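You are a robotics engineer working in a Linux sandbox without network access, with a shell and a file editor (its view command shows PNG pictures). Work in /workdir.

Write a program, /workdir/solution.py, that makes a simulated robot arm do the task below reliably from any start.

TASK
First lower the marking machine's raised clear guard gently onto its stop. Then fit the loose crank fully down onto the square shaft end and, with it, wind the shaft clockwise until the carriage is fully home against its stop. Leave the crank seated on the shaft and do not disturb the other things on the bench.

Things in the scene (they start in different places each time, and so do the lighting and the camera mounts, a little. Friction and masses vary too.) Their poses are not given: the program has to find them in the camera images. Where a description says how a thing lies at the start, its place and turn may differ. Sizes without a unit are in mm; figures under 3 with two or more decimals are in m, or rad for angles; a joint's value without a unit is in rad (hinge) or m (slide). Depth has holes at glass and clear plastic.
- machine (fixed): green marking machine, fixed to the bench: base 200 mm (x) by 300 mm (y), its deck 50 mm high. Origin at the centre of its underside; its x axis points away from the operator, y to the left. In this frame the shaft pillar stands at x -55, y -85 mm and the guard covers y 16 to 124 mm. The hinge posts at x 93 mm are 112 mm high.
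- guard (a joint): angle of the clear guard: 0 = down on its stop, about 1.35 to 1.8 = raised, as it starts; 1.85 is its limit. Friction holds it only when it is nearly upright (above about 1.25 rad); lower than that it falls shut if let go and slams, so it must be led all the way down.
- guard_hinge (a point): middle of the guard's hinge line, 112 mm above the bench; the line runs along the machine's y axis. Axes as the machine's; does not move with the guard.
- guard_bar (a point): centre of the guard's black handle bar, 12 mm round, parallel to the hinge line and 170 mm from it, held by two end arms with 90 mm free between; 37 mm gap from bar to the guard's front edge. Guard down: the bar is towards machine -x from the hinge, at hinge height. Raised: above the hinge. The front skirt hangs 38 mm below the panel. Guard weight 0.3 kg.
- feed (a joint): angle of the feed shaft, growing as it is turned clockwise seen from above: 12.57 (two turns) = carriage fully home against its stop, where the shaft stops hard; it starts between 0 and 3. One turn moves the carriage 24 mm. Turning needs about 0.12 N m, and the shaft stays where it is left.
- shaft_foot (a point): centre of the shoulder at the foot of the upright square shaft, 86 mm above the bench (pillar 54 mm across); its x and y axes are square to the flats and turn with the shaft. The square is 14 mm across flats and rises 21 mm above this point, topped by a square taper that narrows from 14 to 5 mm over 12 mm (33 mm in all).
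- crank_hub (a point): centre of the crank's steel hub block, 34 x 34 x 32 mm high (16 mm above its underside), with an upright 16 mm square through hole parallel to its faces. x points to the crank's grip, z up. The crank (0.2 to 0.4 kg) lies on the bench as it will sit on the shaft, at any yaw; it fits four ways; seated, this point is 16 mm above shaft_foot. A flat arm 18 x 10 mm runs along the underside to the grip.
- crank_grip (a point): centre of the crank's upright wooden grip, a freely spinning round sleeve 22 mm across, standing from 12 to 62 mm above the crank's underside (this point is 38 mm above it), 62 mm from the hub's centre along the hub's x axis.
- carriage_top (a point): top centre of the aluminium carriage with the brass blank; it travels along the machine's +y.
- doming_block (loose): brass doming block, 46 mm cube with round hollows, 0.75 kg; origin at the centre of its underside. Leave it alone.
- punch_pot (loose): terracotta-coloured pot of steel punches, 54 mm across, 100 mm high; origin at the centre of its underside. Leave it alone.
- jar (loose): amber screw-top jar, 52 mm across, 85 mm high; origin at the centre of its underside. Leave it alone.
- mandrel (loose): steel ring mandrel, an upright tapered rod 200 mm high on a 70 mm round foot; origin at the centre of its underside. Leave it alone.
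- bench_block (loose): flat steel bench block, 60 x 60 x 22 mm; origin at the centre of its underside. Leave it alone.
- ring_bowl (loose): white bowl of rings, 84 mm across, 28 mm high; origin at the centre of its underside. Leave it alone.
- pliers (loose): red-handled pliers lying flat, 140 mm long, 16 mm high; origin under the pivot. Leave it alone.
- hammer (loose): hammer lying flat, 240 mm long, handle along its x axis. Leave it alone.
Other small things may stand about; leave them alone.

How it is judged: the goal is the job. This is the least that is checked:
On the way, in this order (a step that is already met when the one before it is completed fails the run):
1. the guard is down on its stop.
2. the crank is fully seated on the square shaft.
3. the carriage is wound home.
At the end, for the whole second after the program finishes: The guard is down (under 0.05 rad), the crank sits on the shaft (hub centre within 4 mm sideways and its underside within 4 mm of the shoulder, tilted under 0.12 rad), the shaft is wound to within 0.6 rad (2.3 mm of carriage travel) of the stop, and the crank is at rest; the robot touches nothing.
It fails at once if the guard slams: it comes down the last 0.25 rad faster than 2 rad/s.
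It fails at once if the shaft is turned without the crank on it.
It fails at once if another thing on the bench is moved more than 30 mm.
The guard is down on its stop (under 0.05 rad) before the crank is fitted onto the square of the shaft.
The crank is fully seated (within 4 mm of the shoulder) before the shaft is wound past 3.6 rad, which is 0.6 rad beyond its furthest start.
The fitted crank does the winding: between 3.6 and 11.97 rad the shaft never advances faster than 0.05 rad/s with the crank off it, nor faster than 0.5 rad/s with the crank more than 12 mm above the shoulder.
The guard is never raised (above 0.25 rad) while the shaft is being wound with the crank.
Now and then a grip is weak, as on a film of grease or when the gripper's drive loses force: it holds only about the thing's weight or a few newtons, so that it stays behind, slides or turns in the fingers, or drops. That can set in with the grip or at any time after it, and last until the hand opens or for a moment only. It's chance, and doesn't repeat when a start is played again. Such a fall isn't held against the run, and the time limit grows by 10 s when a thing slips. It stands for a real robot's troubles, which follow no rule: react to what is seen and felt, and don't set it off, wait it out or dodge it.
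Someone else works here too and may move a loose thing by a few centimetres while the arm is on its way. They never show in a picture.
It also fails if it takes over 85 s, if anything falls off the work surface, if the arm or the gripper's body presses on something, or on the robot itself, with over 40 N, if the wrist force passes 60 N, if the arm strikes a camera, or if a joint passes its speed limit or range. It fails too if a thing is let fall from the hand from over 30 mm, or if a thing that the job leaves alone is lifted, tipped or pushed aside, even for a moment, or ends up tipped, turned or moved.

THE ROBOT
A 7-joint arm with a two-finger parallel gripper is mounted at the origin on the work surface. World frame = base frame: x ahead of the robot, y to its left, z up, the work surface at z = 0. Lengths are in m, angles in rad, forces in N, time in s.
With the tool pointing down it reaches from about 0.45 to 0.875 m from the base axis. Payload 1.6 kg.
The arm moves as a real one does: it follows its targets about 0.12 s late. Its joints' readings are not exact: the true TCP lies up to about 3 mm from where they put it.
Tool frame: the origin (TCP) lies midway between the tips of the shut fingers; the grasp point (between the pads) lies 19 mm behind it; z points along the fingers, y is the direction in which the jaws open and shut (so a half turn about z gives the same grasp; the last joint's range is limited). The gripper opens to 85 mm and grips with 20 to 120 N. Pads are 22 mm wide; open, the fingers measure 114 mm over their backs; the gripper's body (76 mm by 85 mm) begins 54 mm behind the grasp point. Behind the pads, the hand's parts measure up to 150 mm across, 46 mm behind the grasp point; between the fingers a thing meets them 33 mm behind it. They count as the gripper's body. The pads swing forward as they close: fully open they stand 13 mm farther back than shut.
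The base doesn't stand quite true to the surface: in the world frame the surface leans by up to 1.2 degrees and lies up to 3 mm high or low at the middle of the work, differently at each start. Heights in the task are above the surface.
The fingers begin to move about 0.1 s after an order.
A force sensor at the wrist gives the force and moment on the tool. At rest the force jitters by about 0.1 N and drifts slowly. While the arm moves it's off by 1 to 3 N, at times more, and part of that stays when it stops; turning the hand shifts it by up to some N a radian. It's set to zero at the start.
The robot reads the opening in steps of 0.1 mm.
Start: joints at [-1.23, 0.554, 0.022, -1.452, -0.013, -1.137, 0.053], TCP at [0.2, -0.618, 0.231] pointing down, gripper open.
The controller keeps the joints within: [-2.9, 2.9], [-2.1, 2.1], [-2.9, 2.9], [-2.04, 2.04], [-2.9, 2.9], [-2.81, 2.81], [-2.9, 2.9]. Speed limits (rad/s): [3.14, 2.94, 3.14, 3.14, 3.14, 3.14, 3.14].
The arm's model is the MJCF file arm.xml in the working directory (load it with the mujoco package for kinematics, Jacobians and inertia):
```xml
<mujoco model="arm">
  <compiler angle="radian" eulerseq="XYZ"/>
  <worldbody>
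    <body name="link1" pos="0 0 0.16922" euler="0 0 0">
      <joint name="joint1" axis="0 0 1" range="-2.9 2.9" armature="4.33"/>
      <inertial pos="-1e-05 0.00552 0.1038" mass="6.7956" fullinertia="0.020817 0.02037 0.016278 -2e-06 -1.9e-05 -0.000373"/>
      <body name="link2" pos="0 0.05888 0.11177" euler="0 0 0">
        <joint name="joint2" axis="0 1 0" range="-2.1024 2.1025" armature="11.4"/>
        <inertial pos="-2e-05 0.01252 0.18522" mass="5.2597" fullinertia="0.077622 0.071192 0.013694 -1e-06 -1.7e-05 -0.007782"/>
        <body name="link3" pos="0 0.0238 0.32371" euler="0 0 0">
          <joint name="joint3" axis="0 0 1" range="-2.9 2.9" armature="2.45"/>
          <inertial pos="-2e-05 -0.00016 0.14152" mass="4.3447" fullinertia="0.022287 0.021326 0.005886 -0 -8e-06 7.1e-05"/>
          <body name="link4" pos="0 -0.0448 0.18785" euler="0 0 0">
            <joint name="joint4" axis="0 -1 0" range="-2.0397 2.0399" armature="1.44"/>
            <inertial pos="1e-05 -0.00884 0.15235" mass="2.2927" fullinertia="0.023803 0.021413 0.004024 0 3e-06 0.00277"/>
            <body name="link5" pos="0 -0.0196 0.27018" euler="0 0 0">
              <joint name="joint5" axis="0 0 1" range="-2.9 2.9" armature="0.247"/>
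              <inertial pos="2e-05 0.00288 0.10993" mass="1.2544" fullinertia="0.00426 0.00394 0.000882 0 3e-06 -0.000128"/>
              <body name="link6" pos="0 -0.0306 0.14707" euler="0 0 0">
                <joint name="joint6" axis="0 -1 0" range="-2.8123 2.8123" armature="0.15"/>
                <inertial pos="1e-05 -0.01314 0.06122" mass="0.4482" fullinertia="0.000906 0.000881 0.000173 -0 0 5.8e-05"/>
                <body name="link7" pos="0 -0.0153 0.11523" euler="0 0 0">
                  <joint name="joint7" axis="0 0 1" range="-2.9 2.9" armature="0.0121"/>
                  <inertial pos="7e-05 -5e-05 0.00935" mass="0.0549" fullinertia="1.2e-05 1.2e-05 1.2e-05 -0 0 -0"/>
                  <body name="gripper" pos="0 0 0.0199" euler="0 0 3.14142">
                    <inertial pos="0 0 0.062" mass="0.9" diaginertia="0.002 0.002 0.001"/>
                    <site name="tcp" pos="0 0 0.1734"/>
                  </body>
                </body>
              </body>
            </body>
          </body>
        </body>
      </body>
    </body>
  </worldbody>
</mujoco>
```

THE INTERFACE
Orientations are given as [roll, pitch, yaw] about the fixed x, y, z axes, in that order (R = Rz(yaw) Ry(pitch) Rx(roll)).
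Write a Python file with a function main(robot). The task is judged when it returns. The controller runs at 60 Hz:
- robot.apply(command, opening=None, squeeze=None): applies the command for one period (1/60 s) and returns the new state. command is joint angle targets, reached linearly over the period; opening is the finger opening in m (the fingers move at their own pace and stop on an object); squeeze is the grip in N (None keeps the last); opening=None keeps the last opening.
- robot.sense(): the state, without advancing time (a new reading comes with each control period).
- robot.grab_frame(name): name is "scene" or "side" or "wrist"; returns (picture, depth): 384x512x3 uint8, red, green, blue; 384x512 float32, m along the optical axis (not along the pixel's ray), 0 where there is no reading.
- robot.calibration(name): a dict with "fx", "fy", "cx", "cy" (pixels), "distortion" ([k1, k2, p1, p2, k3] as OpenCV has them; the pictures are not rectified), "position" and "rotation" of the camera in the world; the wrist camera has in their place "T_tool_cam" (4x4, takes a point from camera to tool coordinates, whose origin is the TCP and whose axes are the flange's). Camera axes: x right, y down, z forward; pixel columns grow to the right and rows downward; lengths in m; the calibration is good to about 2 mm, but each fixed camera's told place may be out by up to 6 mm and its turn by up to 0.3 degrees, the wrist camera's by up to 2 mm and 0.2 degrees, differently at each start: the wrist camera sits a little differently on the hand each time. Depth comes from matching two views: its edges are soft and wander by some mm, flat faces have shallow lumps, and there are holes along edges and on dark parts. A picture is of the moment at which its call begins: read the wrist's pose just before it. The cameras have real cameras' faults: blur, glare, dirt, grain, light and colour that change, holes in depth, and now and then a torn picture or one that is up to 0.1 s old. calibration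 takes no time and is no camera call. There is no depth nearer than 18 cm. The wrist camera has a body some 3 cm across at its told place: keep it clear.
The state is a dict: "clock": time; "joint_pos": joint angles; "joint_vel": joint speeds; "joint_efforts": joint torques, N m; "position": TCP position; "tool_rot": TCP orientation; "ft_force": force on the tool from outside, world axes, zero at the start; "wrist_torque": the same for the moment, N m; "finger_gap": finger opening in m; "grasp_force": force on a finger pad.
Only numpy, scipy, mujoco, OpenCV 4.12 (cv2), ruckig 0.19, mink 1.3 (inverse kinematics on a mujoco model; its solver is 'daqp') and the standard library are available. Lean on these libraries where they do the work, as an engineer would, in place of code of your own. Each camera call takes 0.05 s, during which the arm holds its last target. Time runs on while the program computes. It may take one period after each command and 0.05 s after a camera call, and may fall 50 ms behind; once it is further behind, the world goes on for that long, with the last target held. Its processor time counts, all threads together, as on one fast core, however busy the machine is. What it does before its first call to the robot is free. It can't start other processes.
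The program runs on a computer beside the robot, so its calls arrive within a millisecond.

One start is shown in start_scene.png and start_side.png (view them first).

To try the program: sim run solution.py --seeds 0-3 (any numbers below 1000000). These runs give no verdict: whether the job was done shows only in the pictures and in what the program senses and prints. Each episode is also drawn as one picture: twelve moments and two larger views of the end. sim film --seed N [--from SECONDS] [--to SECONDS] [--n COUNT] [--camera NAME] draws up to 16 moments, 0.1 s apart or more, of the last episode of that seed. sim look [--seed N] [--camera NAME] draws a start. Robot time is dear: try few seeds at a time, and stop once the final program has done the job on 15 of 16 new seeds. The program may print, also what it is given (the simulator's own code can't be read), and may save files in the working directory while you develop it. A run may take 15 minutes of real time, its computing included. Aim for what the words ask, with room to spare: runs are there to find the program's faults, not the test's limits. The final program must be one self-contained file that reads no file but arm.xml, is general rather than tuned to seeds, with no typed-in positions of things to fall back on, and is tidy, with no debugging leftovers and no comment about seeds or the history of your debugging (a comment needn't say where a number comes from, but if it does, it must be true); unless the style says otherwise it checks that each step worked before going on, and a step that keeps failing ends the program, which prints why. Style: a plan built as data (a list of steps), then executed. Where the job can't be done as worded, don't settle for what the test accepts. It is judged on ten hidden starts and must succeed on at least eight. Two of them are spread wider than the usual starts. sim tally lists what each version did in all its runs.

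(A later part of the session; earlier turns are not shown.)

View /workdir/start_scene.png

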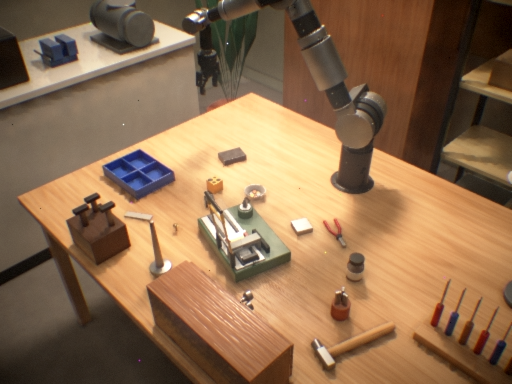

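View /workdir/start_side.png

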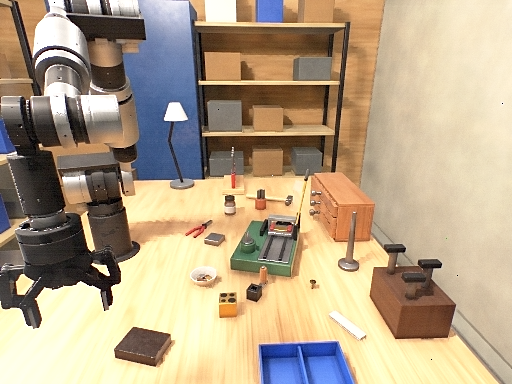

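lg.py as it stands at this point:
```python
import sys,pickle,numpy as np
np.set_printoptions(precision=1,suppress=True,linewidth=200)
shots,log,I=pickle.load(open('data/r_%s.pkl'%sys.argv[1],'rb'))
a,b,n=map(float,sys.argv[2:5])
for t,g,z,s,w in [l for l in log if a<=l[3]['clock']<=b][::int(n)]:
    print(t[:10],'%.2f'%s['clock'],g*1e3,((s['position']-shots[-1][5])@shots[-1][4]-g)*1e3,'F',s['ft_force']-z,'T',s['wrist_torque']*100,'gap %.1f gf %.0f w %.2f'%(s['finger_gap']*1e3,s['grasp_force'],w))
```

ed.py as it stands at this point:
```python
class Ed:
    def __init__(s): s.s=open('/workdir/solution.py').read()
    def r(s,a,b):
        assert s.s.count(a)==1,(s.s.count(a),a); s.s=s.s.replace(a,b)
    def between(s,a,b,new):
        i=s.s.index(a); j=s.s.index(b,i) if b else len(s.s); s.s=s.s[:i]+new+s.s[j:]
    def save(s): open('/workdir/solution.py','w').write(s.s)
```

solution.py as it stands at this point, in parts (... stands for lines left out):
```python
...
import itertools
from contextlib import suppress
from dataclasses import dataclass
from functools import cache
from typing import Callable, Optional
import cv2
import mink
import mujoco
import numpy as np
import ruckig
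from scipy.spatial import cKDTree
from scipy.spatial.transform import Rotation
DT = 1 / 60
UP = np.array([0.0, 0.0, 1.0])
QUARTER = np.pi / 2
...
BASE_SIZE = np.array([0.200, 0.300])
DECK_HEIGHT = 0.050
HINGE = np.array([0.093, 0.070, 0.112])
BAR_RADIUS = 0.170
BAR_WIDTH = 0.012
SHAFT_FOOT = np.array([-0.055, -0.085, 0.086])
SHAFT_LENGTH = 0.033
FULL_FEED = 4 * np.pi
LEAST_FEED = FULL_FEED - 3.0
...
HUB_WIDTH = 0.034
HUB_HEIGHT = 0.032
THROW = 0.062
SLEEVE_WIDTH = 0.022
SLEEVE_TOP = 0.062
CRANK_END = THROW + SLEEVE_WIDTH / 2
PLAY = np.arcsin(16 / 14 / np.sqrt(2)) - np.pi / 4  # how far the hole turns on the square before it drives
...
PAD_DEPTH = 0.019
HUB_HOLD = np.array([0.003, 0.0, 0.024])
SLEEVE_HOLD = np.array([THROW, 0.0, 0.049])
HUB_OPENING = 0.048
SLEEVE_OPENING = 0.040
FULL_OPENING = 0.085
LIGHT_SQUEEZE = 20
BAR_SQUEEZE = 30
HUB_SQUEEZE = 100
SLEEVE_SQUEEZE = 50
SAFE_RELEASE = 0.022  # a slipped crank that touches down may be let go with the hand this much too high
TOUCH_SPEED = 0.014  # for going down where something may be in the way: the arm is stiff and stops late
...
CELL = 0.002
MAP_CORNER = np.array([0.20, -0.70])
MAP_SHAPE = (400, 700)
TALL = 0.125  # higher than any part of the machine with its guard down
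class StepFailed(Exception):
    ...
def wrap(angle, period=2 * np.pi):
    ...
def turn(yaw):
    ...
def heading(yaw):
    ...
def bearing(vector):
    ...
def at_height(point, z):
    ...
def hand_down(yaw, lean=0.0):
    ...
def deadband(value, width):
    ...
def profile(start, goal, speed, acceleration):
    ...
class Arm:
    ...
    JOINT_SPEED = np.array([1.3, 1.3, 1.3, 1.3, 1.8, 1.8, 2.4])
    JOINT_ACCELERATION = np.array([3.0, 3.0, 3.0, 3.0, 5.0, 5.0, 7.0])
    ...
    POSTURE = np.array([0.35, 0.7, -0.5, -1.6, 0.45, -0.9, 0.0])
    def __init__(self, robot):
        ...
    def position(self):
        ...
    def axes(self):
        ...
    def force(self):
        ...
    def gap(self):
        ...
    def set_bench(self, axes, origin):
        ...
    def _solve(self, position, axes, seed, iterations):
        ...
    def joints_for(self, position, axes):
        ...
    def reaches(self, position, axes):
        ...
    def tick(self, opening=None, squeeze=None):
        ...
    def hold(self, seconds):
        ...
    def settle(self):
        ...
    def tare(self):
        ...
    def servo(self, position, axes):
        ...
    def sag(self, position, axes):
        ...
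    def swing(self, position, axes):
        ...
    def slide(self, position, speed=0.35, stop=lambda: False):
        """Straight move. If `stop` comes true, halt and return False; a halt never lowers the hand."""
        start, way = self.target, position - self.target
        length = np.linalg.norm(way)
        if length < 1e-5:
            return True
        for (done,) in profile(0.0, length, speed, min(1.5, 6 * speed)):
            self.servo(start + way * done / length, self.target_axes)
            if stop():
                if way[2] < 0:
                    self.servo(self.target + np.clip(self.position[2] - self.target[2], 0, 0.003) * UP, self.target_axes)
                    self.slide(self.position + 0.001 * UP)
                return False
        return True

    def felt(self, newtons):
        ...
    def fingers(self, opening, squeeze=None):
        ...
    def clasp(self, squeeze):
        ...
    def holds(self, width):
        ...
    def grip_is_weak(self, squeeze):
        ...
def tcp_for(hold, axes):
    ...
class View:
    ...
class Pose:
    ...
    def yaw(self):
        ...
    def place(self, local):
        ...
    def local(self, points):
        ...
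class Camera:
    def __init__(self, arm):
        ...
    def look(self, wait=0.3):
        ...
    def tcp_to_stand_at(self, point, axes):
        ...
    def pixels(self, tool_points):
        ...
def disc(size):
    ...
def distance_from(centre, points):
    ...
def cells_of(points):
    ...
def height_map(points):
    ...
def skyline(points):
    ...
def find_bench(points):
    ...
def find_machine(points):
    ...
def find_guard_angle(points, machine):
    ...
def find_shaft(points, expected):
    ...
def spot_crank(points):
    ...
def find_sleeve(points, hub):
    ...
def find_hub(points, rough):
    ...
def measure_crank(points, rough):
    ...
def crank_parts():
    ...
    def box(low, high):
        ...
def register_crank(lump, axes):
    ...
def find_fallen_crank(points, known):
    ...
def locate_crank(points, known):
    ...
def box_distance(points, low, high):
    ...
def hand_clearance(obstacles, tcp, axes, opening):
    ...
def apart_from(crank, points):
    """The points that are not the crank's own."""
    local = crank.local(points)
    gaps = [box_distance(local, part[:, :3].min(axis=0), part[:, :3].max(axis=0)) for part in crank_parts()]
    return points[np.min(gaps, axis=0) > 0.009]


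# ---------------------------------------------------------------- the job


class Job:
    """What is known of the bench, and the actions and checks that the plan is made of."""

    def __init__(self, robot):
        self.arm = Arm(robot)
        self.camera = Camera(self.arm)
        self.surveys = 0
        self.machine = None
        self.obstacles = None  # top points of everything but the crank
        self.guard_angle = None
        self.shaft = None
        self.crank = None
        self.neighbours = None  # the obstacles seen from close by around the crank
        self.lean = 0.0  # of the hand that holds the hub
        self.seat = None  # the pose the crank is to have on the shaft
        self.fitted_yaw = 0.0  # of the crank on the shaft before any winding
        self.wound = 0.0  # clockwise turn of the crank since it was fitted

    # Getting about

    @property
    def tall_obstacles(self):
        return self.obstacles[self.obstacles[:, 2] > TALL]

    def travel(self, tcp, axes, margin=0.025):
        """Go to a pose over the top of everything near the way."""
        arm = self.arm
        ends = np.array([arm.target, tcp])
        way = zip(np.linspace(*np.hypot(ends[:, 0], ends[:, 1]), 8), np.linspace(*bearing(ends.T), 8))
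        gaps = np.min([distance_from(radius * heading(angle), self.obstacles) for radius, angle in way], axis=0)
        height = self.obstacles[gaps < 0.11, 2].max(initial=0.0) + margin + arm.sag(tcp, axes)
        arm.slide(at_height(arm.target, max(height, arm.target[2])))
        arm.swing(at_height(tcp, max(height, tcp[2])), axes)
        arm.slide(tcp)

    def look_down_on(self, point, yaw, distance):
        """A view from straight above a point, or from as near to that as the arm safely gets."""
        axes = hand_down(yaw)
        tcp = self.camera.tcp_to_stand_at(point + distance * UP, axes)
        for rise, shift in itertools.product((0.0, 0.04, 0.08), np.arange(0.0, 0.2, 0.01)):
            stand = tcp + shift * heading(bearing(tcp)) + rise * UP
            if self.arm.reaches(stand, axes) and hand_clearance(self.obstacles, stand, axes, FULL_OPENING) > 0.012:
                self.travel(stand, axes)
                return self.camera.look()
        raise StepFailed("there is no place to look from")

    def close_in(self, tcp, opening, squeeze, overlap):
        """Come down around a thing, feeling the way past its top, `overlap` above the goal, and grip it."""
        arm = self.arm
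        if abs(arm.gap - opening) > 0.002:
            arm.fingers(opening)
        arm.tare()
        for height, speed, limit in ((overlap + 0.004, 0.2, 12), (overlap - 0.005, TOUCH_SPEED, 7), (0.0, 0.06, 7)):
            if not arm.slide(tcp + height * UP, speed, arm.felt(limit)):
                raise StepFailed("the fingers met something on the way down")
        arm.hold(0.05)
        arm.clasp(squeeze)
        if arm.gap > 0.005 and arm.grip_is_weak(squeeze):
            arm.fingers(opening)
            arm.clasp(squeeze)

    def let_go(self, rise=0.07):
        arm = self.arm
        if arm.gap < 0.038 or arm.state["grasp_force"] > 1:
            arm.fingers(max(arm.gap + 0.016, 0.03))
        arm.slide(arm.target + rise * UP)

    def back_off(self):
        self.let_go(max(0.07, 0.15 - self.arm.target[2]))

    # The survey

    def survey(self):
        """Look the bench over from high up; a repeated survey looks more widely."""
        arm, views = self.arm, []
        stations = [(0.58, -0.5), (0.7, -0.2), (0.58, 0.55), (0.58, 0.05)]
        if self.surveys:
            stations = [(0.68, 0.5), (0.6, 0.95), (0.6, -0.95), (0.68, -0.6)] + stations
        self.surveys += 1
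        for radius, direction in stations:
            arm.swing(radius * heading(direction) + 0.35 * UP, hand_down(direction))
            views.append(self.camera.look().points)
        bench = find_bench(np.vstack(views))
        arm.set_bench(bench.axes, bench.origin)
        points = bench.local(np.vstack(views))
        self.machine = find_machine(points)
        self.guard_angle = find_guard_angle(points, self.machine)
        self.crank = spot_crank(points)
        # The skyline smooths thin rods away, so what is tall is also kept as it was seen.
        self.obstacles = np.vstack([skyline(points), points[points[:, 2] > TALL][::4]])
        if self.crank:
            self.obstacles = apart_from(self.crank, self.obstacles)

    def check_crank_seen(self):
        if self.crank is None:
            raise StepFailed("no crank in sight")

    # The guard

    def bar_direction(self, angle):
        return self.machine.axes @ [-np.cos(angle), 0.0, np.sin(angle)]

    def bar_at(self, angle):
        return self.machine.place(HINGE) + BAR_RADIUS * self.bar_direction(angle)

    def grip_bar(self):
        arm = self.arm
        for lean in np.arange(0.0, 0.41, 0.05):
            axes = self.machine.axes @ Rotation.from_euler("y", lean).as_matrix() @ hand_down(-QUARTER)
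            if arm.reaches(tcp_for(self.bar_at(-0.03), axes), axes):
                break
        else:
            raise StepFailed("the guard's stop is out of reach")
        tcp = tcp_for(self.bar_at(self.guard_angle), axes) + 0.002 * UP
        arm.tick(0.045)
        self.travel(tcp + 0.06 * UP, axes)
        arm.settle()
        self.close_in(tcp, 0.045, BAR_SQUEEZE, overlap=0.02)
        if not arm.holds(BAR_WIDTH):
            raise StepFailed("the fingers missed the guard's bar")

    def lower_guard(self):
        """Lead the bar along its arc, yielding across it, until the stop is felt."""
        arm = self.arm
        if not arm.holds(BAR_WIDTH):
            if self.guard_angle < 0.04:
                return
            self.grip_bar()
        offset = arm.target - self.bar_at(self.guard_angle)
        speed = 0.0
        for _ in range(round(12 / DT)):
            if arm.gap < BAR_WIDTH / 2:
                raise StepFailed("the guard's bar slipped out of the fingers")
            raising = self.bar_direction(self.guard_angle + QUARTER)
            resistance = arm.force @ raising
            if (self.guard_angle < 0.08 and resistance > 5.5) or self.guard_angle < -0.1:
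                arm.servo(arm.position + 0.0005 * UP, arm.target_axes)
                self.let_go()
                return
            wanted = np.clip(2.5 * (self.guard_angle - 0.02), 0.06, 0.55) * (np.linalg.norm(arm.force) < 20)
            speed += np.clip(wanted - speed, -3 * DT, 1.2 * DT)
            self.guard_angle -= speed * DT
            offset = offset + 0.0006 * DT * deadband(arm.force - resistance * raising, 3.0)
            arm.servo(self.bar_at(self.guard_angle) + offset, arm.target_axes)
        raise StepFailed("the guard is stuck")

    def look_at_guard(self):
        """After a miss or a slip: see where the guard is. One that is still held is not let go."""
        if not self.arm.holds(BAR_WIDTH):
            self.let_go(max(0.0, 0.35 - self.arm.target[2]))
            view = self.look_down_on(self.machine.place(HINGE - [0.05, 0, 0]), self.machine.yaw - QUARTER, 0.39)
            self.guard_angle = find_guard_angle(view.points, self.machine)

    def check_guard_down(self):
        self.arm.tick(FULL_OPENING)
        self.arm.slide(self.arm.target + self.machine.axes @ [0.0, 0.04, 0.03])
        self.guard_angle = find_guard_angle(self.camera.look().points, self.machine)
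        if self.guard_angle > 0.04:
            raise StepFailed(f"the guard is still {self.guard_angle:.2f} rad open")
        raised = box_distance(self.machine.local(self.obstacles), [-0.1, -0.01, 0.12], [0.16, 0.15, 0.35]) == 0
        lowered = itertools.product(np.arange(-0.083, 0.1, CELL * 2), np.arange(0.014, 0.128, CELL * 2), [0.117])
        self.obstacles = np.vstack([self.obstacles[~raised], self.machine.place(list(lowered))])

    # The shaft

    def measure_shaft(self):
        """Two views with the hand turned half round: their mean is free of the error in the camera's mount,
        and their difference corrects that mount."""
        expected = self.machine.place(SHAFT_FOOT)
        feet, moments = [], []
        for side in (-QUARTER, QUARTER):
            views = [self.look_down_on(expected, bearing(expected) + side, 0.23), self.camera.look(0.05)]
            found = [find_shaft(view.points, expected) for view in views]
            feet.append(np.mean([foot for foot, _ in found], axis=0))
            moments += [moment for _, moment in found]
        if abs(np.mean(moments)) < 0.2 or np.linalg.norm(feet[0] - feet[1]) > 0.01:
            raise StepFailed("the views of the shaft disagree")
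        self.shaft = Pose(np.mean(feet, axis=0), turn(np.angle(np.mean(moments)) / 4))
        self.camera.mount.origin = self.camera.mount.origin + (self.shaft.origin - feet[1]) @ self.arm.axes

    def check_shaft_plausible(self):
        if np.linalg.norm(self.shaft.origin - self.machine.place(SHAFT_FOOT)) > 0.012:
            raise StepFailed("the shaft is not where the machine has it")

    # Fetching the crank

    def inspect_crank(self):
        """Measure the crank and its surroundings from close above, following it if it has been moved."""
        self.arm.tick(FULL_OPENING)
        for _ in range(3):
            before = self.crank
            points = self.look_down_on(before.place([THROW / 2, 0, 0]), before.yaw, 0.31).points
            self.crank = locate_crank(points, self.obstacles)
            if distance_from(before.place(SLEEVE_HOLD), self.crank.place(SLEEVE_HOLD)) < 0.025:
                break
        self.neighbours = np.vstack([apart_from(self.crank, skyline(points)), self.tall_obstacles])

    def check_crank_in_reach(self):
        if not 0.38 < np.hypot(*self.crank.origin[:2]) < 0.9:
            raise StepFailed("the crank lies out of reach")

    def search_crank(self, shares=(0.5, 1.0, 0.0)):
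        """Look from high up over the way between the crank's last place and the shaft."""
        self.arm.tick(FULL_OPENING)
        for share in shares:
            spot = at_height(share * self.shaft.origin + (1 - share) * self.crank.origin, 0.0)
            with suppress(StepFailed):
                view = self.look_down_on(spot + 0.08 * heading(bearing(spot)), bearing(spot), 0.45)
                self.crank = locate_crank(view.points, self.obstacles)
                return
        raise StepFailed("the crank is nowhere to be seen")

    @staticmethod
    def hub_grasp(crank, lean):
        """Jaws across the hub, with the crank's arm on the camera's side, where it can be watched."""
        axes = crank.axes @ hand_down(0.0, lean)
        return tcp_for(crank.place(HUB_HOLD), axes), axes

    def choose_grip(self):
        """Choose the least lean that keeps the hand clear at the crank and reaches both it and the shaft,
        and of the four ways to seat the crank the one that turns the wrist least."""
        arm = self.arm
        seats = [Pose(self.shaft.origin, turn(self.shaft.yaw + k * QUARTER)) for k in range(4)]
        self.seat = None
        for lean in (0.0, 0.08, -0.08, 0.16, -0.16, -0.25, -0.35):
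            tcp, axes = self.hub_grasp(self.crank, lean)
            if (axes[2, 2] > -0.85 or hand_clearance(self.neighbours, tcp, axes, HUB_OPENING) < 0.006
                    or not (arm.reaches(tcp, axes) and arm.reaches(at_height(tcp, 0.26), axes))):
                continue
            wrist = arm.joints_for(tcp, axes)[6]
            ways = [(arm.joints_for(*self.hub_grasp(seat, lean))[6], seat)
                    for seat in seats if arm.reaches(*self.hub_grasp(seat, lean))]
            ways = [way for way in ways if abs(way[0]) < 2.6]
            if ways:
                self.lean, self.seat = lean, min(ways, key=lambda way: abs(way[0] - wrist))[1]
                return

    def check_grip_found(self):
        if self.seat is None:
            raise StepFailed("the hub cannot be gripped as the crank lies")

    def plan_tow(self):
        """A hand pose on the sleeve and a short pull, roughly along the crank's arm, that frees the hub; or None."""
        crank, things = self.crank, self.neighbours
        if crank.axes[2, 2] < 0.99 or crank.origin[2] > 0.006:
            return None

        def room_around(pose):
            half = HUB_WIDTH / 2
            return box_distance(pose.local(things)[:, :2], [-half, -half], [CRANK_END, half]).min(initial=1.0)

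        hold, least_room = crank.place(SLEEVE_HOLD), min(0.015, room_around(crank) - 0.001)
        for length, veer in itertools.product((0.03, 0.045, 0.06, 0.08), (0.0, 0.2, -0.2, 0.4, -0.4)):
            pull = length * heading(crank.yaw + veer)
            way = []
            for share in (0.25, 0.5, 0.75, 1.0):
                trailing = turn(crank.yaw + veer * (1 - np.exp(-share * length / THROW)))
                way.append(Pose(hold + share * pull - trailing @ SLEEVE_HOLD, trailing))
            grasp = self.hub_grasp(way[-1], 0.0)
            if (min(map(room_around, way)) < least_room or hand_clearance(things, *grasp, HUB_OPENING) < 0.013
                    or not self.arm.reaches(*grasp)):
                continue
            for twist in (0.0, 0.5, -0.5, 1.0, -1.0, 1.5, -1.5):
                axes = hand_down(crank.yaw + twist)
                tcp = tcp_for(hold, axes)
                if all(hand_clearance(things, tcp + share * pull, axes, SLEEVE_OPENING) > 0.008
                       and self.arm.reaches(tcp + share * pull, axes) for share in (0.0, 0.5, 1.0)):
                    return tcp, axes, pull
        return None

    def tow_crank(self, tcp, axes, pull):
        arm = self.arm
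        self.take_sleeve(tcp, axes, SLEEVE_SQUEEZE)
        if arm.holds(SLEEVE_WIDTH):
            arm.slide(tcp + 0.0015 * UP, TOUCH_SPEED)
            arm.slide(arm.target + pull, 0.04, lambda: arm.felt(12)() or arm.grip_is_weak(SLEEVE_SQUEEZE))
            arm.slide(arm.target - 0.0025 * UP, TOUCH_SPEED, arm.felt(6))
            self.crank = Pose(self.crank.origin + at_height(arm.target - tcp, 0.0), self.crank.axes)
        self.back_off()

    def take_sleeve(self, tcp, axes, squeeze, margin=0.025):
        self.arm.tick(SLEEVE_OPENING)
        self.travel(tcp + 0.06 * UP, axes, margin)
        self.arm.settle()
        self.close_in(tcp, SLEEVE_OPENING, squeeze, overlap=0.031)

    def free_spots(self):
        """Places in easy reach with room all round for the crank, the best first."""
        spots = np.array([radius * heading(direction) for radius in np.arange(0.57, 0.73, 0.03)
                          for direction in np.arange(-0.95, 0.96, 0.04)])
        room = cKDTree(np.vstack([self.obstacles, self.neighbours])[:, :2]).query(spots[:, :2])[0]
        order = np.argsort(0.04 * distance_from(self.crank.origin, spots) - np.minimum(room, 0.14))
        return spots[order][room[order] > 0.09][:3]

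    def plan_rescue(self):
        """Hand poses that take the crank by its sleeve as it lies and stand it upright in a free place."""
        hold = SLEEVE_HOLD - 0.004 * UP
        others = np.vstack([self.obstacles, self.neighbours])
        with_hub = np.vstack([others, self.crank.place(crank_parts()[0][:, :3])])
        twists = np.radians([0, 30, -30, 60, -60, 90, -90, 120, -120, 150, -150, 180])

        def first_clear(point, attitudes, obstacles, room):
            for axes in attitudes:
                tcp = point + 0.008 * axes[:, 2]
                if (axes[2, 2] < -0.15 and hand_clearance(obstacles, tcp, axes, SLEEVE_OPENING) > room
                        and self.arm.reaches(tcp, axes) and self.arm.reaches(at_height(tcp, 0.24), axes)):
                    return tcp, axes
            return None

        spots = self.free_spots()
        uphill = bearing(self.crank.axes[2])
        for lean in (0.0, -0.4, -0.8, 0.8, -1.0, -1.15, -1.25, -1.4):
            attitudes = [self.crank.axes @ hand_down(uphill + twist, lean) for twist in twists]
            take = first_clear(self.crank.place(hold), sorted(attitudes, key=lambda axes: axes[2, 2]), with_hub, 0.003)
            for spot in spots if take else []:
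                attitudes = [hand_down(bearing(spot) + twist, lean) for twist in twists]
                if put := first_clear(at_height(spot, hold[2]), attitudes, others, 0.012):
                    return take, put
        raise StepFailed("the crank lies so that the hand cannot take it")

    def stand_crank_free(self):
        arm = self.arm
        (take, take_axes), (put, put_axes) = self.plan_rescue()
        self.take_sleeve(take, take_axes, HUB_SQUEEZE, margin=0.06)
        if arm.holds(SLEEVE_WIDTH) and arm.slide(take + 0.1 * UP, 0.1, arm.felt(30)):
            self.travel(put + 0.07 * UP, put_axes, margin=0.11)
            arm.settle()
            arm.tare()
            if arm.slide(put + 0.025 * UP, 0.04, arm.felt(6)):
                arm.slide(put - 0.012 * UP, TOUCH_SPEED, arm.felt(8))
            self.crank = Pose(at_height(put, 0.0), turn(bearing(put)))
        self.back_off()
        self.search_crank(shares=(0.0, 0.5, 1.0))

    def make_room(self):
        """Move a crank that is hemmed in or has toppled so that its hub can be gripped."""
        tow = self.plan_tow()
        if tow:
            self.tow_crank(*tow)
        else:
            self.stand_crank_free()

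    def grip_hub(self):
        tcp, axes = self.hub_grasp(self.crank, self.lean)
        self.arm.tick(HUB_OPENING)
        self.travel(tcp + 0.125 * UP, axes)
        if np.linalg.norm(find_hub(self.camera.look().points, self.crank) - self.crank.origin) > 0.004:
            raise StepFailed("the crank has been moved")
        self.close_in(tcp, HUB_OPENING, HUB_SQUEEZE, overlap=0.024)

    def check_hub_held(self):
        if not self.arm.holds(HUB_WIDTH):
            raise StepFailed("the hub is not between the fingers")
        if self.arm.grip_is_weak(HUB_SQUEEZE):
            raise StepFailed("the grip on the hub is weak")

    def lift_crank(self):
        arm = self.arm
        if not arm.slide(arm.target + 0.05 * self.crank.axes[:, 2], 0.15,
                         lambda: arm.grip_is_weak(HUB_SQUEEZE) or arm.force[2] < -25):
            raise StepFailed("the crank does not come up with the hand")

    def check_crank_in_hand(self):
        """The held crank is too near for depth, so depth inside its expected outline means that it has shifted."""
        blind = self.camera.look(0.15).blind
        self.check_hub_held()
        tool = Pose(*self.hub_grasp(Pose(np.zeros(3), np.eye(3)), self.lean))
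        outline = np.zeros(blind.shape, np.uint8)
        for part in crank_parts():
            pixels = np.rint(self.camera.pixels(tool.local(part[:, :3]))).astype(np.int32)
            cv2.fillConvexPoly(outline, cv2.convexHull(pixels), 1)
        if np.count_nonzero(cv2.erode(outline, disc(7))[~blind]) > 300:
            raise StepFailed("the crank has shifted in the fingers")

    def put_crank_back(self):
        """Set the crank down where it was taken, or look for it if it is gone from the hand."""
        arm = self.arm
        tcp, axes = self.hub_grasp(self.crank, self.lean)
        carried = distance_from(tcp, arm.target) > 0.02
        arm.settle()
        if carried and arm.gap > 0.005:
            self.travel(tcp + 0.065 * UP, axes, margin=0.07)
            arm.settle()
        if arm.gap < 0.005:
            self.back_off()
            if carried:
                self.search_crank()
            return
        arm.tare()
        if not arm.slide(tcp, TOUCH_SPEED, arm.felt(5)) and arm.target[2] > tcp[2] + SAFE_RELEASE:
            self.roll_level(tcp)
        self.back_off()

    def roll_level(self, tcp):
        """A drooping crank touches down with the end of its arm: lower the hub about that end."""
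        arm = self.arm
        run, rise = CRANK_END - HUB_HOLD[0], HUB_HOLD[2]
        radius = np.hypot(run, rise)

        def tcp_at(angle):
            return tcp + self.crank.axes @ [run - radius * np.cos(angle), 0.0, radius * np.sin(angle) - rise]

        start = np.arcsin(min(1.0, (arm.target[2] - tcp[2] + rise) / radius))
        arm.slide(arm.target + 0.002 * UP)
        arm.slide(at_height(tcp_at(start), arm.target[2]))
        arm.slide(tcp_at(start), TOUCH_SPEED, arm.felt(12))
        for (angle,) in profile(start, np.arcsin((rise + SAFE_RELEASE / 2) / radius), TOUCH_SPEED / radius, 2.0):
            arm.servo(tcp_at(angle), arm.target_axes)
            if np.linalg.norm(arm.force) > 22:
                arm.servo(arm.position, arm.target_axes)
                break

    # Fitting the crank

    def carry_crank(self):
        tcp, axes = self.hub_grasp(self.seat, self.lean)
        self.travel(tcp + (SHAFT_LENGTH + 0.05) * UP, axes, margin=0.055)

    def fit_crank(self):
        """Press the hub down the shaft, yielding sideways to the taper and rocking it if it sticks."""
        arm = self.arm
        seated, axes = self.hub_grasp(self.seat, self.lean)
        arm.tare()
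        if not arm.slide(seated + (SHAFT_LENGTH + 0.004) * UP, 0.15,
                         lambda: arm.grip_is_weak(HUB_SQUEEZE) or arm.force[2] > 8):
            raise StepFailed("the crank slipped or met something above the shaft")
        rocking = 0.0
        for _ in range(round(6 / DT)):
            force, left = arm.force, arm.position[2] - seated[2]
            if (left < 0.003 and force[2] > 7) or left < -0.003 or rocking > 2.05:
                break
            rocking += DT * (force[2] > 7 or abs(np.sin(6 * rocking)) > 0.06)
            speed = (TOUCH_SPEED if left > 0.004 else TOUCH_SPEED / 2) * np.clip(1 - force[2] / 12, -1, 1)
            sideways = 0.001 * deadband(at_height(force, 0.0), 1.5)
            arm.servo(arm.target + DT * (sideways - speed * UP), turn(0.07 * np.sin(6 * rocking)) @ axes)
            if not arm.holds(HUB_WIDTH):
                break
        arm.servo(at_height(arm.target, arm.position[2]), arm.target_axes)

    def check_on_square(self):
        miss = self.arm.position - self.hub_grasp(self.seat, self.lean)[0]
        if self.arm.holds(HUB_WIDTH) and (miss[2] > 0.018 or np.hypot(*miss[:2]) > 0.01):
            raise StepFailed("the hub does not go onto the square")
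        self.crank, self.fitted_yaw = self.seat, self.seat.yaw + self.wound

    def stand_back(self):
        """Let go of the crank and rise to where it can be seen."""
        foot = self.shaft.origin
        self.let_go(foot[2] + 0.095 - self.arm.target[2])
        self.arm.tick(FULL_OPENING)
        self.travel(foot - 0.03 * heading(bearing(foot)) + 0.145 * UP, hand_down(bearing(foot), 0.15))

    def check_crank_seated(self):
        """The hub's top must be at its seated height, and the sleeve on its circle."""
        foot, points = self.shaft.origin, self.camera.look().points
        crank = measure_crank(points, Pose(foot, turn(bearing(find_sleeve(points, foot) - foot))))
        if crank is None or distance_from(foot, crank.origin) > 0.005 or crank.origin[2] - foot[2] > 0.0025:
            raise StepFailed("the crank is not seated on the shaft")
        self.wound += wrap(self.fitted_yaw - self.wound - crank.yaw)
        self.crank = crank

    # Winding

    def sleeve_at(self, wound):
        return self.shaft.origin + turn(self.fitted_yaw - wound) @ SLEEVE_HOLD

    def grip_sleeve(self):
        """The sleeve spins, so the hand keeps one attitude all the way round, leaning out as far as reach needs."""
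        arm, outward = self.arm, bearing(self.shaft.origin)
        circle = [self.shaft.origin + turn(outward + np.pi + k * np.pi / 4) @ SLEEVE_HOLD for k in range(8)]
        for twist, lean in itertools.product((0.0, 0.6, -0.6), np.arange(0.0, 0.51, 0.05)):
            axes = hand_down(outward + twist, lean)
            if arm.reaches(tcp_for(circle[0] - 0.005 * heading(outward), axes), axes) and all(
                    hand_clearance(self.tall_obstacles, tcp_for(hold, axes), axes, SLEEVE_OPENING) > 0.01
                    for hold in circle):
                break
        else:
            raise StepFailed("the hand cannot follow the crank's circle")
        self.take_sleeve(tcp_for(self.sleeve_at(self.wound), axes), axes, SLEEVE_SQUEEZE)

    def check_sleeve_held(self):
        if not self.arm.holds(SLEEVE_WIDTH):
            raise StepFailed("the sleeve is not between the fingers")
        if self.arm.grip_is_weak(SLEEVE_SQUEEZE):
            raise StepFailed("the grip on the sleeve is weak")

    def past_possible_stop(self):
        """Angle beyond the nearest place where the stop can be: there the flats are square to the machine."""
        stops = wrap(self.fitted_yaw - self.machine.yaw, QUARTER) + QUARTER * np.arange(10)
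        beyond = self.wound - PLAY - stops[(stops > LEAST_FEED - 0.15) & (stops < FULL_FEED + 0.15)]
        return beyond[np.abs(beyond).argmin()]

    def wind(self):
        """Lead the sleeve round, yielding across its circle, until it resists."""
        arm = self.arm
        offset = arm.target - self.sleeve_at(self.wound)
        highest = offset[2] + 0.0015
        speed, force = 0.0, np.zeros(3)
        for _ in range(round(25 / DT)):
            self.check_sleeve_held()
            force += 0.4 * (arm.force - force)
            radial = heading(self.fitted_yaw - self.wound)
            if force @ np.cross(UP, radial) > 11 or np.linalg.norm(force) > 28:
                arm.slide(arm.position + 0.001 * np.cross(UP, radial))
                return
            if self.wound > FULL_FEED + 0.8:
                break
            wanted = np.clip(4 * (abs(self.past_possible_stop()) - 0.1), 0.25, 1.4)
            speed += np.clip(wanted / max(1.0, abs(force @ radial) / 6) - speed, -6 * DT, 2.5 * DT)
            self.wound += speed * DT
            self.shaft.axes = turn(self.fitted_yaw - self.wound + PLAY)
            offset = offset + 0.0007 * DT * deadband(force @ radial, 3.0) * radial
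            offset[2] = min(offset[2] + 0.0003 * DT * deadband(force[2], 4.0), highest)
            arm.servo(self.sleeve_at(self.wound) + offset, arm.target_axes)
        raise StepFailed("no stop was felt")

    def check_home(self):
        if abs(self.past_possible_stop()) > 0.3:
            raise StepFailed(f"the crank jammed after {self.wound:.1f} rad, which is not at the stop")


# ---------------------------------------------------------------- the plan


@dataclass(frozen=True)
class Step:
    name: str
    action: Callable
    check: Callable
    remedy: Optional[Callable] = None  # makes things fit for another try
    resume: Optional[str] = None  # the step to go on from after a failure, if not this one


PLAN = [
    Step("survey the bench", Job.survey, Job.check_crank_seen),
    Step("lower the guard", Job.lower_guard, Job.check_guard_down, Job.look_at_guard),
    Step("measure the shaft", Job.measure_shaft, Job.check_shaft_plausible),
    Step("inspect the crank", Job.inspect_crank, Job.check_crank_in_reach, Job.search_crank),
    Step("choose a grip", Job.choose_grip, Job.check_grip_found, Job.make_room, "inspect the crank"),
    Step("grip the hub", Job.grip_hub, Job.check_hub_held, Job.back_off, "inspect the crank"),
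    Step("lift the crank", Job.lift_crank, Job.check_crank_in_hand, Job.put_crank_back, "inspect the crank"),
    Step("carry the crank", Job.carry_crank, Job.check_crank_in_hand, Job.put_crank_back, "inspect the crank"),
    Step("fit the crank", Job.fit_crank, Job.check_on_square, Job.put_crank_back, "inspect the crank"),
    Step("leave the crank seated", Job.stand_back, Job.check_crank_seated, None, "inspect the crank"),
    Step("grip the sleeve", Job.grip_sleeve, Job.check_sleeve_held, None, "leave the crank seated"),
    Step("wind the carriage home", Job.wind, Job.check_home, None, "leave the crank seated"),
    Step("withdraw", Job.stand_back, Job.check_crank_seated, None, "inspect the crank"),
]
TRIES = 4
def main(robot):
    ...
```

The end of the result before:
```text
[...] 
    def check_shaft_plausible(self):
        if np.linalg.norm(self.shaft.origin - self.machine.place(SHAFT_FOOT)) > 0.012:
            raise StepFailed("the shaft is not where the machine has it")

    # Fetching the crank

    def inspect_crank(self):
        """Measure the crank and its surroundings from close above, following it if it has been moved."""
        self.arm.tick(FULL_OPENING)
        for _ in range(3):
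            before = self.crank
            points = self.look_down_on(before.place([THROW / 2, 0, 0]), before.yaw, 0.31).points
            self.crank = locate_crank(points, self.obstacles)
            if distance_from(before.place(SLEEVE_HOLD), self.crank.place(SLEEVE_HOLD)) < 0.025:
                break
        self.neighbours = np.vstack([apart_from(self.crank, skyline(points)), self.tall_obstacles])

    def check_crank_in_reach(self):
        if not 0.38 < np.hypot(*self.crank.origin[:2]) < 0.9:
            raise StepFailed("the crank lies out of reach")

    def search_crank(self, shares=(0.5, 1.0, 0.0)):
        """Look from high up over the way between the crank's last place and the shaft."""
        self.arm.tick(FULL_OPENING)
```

```bash
cd /workdir; python3 lg.py 19933711 42.4 47.2 8
```

```text
carry_cran 42.41 [ 430.4 -320.9  172.5] [ 68.8 130.2  -0.8] F [ 3.2  1.8 -3.1] T [  6.7 -10.1  -2.3] gap 32.4 gf 99 w 0.00
carry_cran 42.54 [ 430.4 -320.9  172.5] [ 84.  180.   -0.6] F [ 0.6  2.4 -2.7] T [19.5 -9.3 -1.4] gap 32.4 gf 99 w 0.00
carry_cran 42.67 [ 430.4 -320.9  172.5] [ 89.3 203.3  -0.5] F [ 0.1  1.4 -3.5] T [15.9 -6.  -1.6] gap 32.4 gf 99 w 0.00
check_cran 42.81 [ 519.6 -116.1  173.6] [ 0.2  1.3 -1.3] F [-0.3  0.3 -3.5] T [-2.7 -0.9 -2.1] gap 32.4 gf 99 w 0.00
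fit_crank 42.99 [ 519.6 -116.1  173.6] [ 0.1  0.7 -0.5] F [ 0.2 -0.1 -0.3] T [-0.8 -2.  -2. ] gap 32.4 gf 99 w 0.00
fit_crank 43.12 [ 519.6 -116.1  169.6] [ 0.  -0.   3.7] F [-0.1  0.2 -0.3] T [-0.6 -1.7 -1.6] gap 32.4 gf 99 w 0.00
fit_crank 43.26 [ 519.6 -116.1  153. ] [ 0.7 -0.5 15.9] F [-0.2 -0.2  0.8] T [-1.1 -2.2 -2.3] gap 32.4 gf 99 w 0.00
fit_crank 43.39 [ 519.6 -116.1  134.6] [ 0.3 -0.2 16.6] F [-0.6  0.3  1. ] T [ 0.2 -1.5 -3.9] gap 32.4 gf 99 w 0.00
fit_crank 43.52 [ 519.6 -116.1  127.7] [-1.  -0.2  4.6] F [-0.2  0.6 -1.3] T [ 0.2 -1.  -2.8] gap 32.4 gf 99 w 0.00
fit_crank 43.66 [ 519.6 -116.1  126.4] [-0.9 -0.3  0. ] F [-0.2 -0.1 -0.3] T [-0.9 -0.5 -1.7] gap 32.4 gf 99 w 0.00
fit_crank 43.79 [ 519.6 -116.1  124.6] [ 0.2 -0.1  1.6] F [-0.1  0.1  0.1] T [-0.6 -1.2 -2.4] gap 32.4 gf 99 w 0.00
fit_crank 43.92 [ 519.6 -116.1  122.8] [0.4 0.1 2.5] F [ 0.3 -0.  -0.2] T [-0.9 -0.8 -2.8] gap 32.4 gf 99 w 0.00
fit_crank 44.06 [ 519.6 -116.1  120.9] [0.2 0.  2.1] F [-0.1  0.2 -0.5] T [-0.9 -1.3 -2.3] gap 32.4 gf 99 w 0.00
fit_crank 44.19 [ 519.6 -116.1  119. ] [ 0.  -0.1  1.8] F [-0.2  0.3 -0.1] T [-0.7 -1.9 -2. ] gap 32.4 gf 99 w 0.00
fit_crank 44.33 [ 519.6 -116.1  117.2] [ 0.  -0.1  1.7] F [-0.4 -0.4 -0.1] T [-1.3 -2.2 -1.3] gap 32.4 gf 99 w 0.00
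fit_crank 44.46 [ 519.6 -116.1  115.3] [ 0.  -0.1  1.6] F [-0.4 -0.1 -0.2] T [-1.  -1.4 -2.2] gap 32.4 gf 99 w 0.00
fit_crank 44.59 [ 519.6 -116.1  113.4] [ 0.  -0.1  1.6] F [-0.1  0.1  0.1] T [-1.3 -0.9 -1.8] gap 32.4 gf 99 w 0.00
fit_crank 44.73 [ 519.6 -116.1  111.6] [-0.  -0.1  1.6] F [ 0.1 -0.3 -0.1] T [-0.6 -0.9 -2.3] gap 32.4 gf 99 w 0.00
fit_crank 44.86 [ 519.6 -116.1  109.7] [-0.  -0.1  1.6] F [-0.3  0.2  0.4] T [ 0.6 -0.2 -1.9] gap 32.4 gf 99 w 0.00
fit_crank 44.99 [ 519.6 -116.1  107.9] [-0.1  0.1  1.6] F [-0.6  1.   0.4] T [13.   2.9 -1.9] gap 32.4 gf 99 w 0.00
fit_crank 45.12 [ 519.6 -116.1  106.1] [-0.1  0.1  1.6] F [-0.4  1.2  0.3] T [17.3  3.9 -1.7] gap 32.4 gf 99 w 0.00
fit_crank 45.26 [ 519.6 -116.1  104.3] [-0.1  0.1  1.5] F [-0.3  1.2  0.3] T [21.6  3.9 -1.1] gap 32.4 gf 99 w 0.00
fit_crank 45.39 [ 519.6 -116.1  102.5] [-0.1  0.1  1.5] F [-0.5  1.5  0.3] T [25.2  4.7 -1.8] gap 32.4 gf 99 w 0.00
fit_crank 45.52 [ 519.6 -116.1  100.7] [-0.1  0.1  1.6] F [-0.6  1.5 -0. ] T [27.   5.4 -1.2] gap 32.4 gf 99 w 0.00
fit_crank 45.66 [ 519.6 -116.1   98.8] [-0.   0.   1.6] F [-0.7  1.3  0.3] T [29.7  6.5 -1.4] gap 32.4 gf 99 w 0.00
fit_crank 45.79 [ 519.6 -116.    97. ] [-0.   0.   1.6] F [-0.8  2.   0.1] T [31.7  6.8 -2. ] gap 32.4 gf 99 w 0.00
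fit_crank 45.92 [ 519.6 -116.    95.2] [-0.  -0.1  1.6] F [-0.5  1.7  0.5] T [30.9  6.3 -1.1] gap 32.4 gf 99 w 0.00
fit_crank 46.06 [ 519.6 -115.9   93.4] [ 0.  -0.1  1.6] F [-0.7  1.5  0.1] T [26.9  5.6 -1.8] gap 32.4 gf 99 w 0.00
fit_crank 46.19 [ 519.6 -115.9   92.2] [ 0.  -0.1  1. ] F [-0.2  1.7  0.2] T [24.   4.5 -2.2] gap 32.4 gf 99 w 0.00
fit_crank 46.33 [ 519.6 -115.9   91.3] [-0.  -0.1  0.8] F [-0.4  1.3 -0.1] T [20.6  4.7 -2.8] gap 32.4 gf 99 w 0.00
fit_crank 46.46 [ 519.6 -115.9   90.4] [ 0.1 -0.1  0.8] F [-0.5  1.1  0.4] T [17.2  3.2 -2.4] gap 32.4 gf 99 w 0.00
fit_crank 46.59 [ 519.6 -115.9   89.5] [ 0.1 -0.1  0.8] F [-0.3  0.9  0. ] T [15.2  2.4 -1.9] gap 32.4 gf 99 w 0.00
stand_back 46.73 [ 519.6 -115.9   90.1] [ 0.1 -0.1 -0. ] F [-1.7  2.2 14.1] T [41.3 52.6 -4.2] gap 32.4 gf 101 w 0.00
stand_back 46.86 [ 519.6 -115.9   90.1] [ 0.2 -0.3 -0.1] F [ 0.3 -0.3  3.9] T [-1.8 -5.8 -1.9] gap 45.7 gf 0 w 0.00
stand_back 46.99 [ 519.6 -115.9   90.1] [ 0.2 -0.2 -0.2] F [-0.3 -0.2  3.5] T [ 1.2  0.3 -2.2] gap 48.4 gf 0 w 0.00
stand_back 47.12 [ 519.6 -115.9   90.3] [ 0.2 -0.2 -0.4] F [-0.1 -0.2  3.6] T [ 1.  -1.7 -2. ] gap 48.4 gf 0 w 0.00
```

```bash
cd /workdir; python3 - <<'E'
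from ed import Ed
e=Ed()
e.r('''which is not at the stop")
''','''which is not at the stop")

    def check_finished(self):
        self.check_crank_seated()
        self.check_home()
''')
e.r("the crank jammed after","the crank has stopped after")
e.r('Step("withdraw", Job.stand_back, Job.check_crank_seated, None, "inspect the crank")','Step("withdraw", Job.stand_back, Job.check_finished, None, "leave the crank seated")')
e.r('''                    self.servo(self.target + np.clip(self.position[2] - self.target[2], 0, 0.003) * UP, self.target_axes)
''','''                    lead = np.clip(self.position[2] - self.target[2], 0, 0.003)
                    self.servo(self.target + lead * UP, self.target_axes)
''')
e.r('''the sleeve on its circle."""''','''the sleeve on its circle, where it tells the angle."""''')
e.r('''    def check_on_square(self):
''','''    def check_on_square(self):
        """Once well down the square the crank may be let go; from here on it counts as being at the shaft."""
''')
e.save()
import re
s=e.s
print([n for n in set(re.findall(r'def (\w+)',s)+re.findall(r'^([A-Z_]+) =',s,re.M)) if len(re.findall(r'\b%s\b'%n,s))<2],[l for l in s.split('\n') if len(l)>120],s.count('\n'))
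E
sim run solution.py --seeds 1000-1015 | sed 's/peaks (forces.*limit)://' | grep -v '^  printed'
```

```text
['main'] [] 1139
seed 1000: ran (54.79 s, 0.09 s of it while the program computed)
   {'wrist_N': 17.34, 'joint_speed': 0.73}; upsets: ['crank was moved 30 mm at 11.7 s']
    Done: the guard is down, the crank is seated and the carriage is home.
seed 1001: ran (54.53 s, 0.12 s of it while the program computed)
   {'wrist_N': 17.71, 'joint_speed': 0.73}; upsets: ['crank was moved 31 mm at 20.6 s']
    Done: the guard is down, the crank is seated and the carriage is home.
seed 1002: ran (51.09 s, 0.12 s of it while the program computed)
   {'wrist_N': 17.2, 'joint_speed': 0.73}
    Done: the guard is down, the crank is seated and the carriage is home.
seed 1003: ran (53.95 s, 0.2 s of it while the program computed)
   {'wrist_N': 16.64, 'joint_speed': 0.73}; upsets: ['crank was moved 34 mm at 21.2 s']
    Done: the guard is down, the crank is seated and the carriage is home.
seed 1004: ran (70.13 s, 0.18 s of it while the program computed)
   {'wrist_N': 15.53, 'joint_speed': 0.73}; upsets: ['crank was moved 32 mm at 21.1 s']
    Could not fit the crank: the crank slipped or met something above the shaft.
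    Done: the guard is down, the crank is seated and the carriage is home.
seed 1005: ran (51.99 s, 0.12 s of it while the program computed)
   {'wrist_N': 17.32, 'joint_speed': 0.73}
    Done: the guard is down, the crank is seated and the carriage is home.
seed 1006: ran (55.37 s, 0.1 s of it while the program computed)
   {'wrist_N': 15.66, 'joint_speed': 0.73}; upsets: ['crank was moved 27 mm at 22.2 s']
    Done: the guard is down, the crank is seated and the carriage is home.
seed 1007: ran (51.95 s, 0.13 s of it while the program computed)
   {'wrist_N': 17.84, 'joint_speed': 0.73}; upsets: ['crank was moved 19 mm at 12.9 s']
    Done: the guard is down, the crank is seated and the carriage is home.
seed 1008: ran (52.27 s, 0.15 s of it while the program computed)
   {'wrist_N': 17.68, 'joint_speed': 0.73}; upsets: ['crank was moved 19 mm at 13.3 s']
    Done: the guard is down, the crank is seated and the carriage is home.
seed 1009: ran (52.65 s, 0.12 s of it while the program computed)
   {'wrist_N': 15.8, 'joint_speed': 0.73}; upsets: ['crank was moved 32 mm at 21.5 s']
    Done: the guard is down, the crank is seated and the carriage is home.
seed 1010: ran (53.28 s, 0.23 s of it while the program computed)
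   {'wrist_N': 18.11, 'joint_speed': 0.73}
    Done: the guard is down, the crank is seated and the carriage is home.
seed 1011: ran (56.48 s, 0.14 s of it while the program computed)
   {'wrist_N': 16.94, 'joint_speed': 0.73}; upsets: ['crank was moved 32 mm at 12.6 s']
    Done: the guard is down, the crank is seated and the carriage is home.
seed 1012: ran (51.39 s, 0.09 s of it while the program computed)
   {'wrist_N': 16.69, 'joint_speed': 0.73}
    Done: the guard is down, the crank is seated and the carriage is home.
seed 1013: ran (56.89 s, 0.19 s of it while the program computed)
   {'wrist_N': 16.97, 'joint_speed': 0.73}; upsets: ['crank was moved 30 mm at 21.1 s']
    Done: the guard is down, the crank is seated and the carriage is home.
seed 1014: ran (55.1 s, 0.18 s of it while the program computed)
   {'wrist_N': 17.34, 'joint_speed': 0.73}
    Done: the guard is down, the crank is seated and the carriage is home.
seed 1015: ran (55.65 s, 0.12 s of it while the program computed)
   {'wrist_N': 16.47, 'joint_speed': 0.73}; upsets: ['crank was moved 29 mm at 21.4 s']
    Done: the guard is down, the crank is seated and the carriage is home.
seed 1000 drawn, picture: /workdir/pics/film_73_1000.png
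seed 1001 drawn, picture: /workdir/pics/film_73_1001.png
seed 1002 drawn, picture: /workdir/pics/film_73_1002.png
seed 1003 drawn, picture: /workdir/pics/film_73_1003.png
seed 1004 drawn, picture: /workdir/pics/film_73_1004.png
seed 1005 drawn, picture: /workdir/pics/film_73_1005.png
seed 1006 drawn, picture: /workdir/pics/film_73_1006.png
seed 1007 drawn, picture: /workdir/pics/film_73_1007.png
seed 1008 drawn, picture: /workdir/pics/film_73_1008.png
seed 1009 drawn, picture: /workdir/pics/film_73_1009.png
seed 1010 drawn, picture: /workdir/pics/film_73_1010.png
seed 1011 drawn, picture: /workdir/pics/film_73_1011.png
seed 1012 drawn, picture: /workdir/pics/film_73_1012.png
seed 1013 drawn, picture: /workdir/pics/film_73_1013.png
seed 1014 drawn, picture: /workdir/pics/film_73_1014.png
seed 1015 drawn, picture: /workdir/pics/film_73_1015.png
16 run
```

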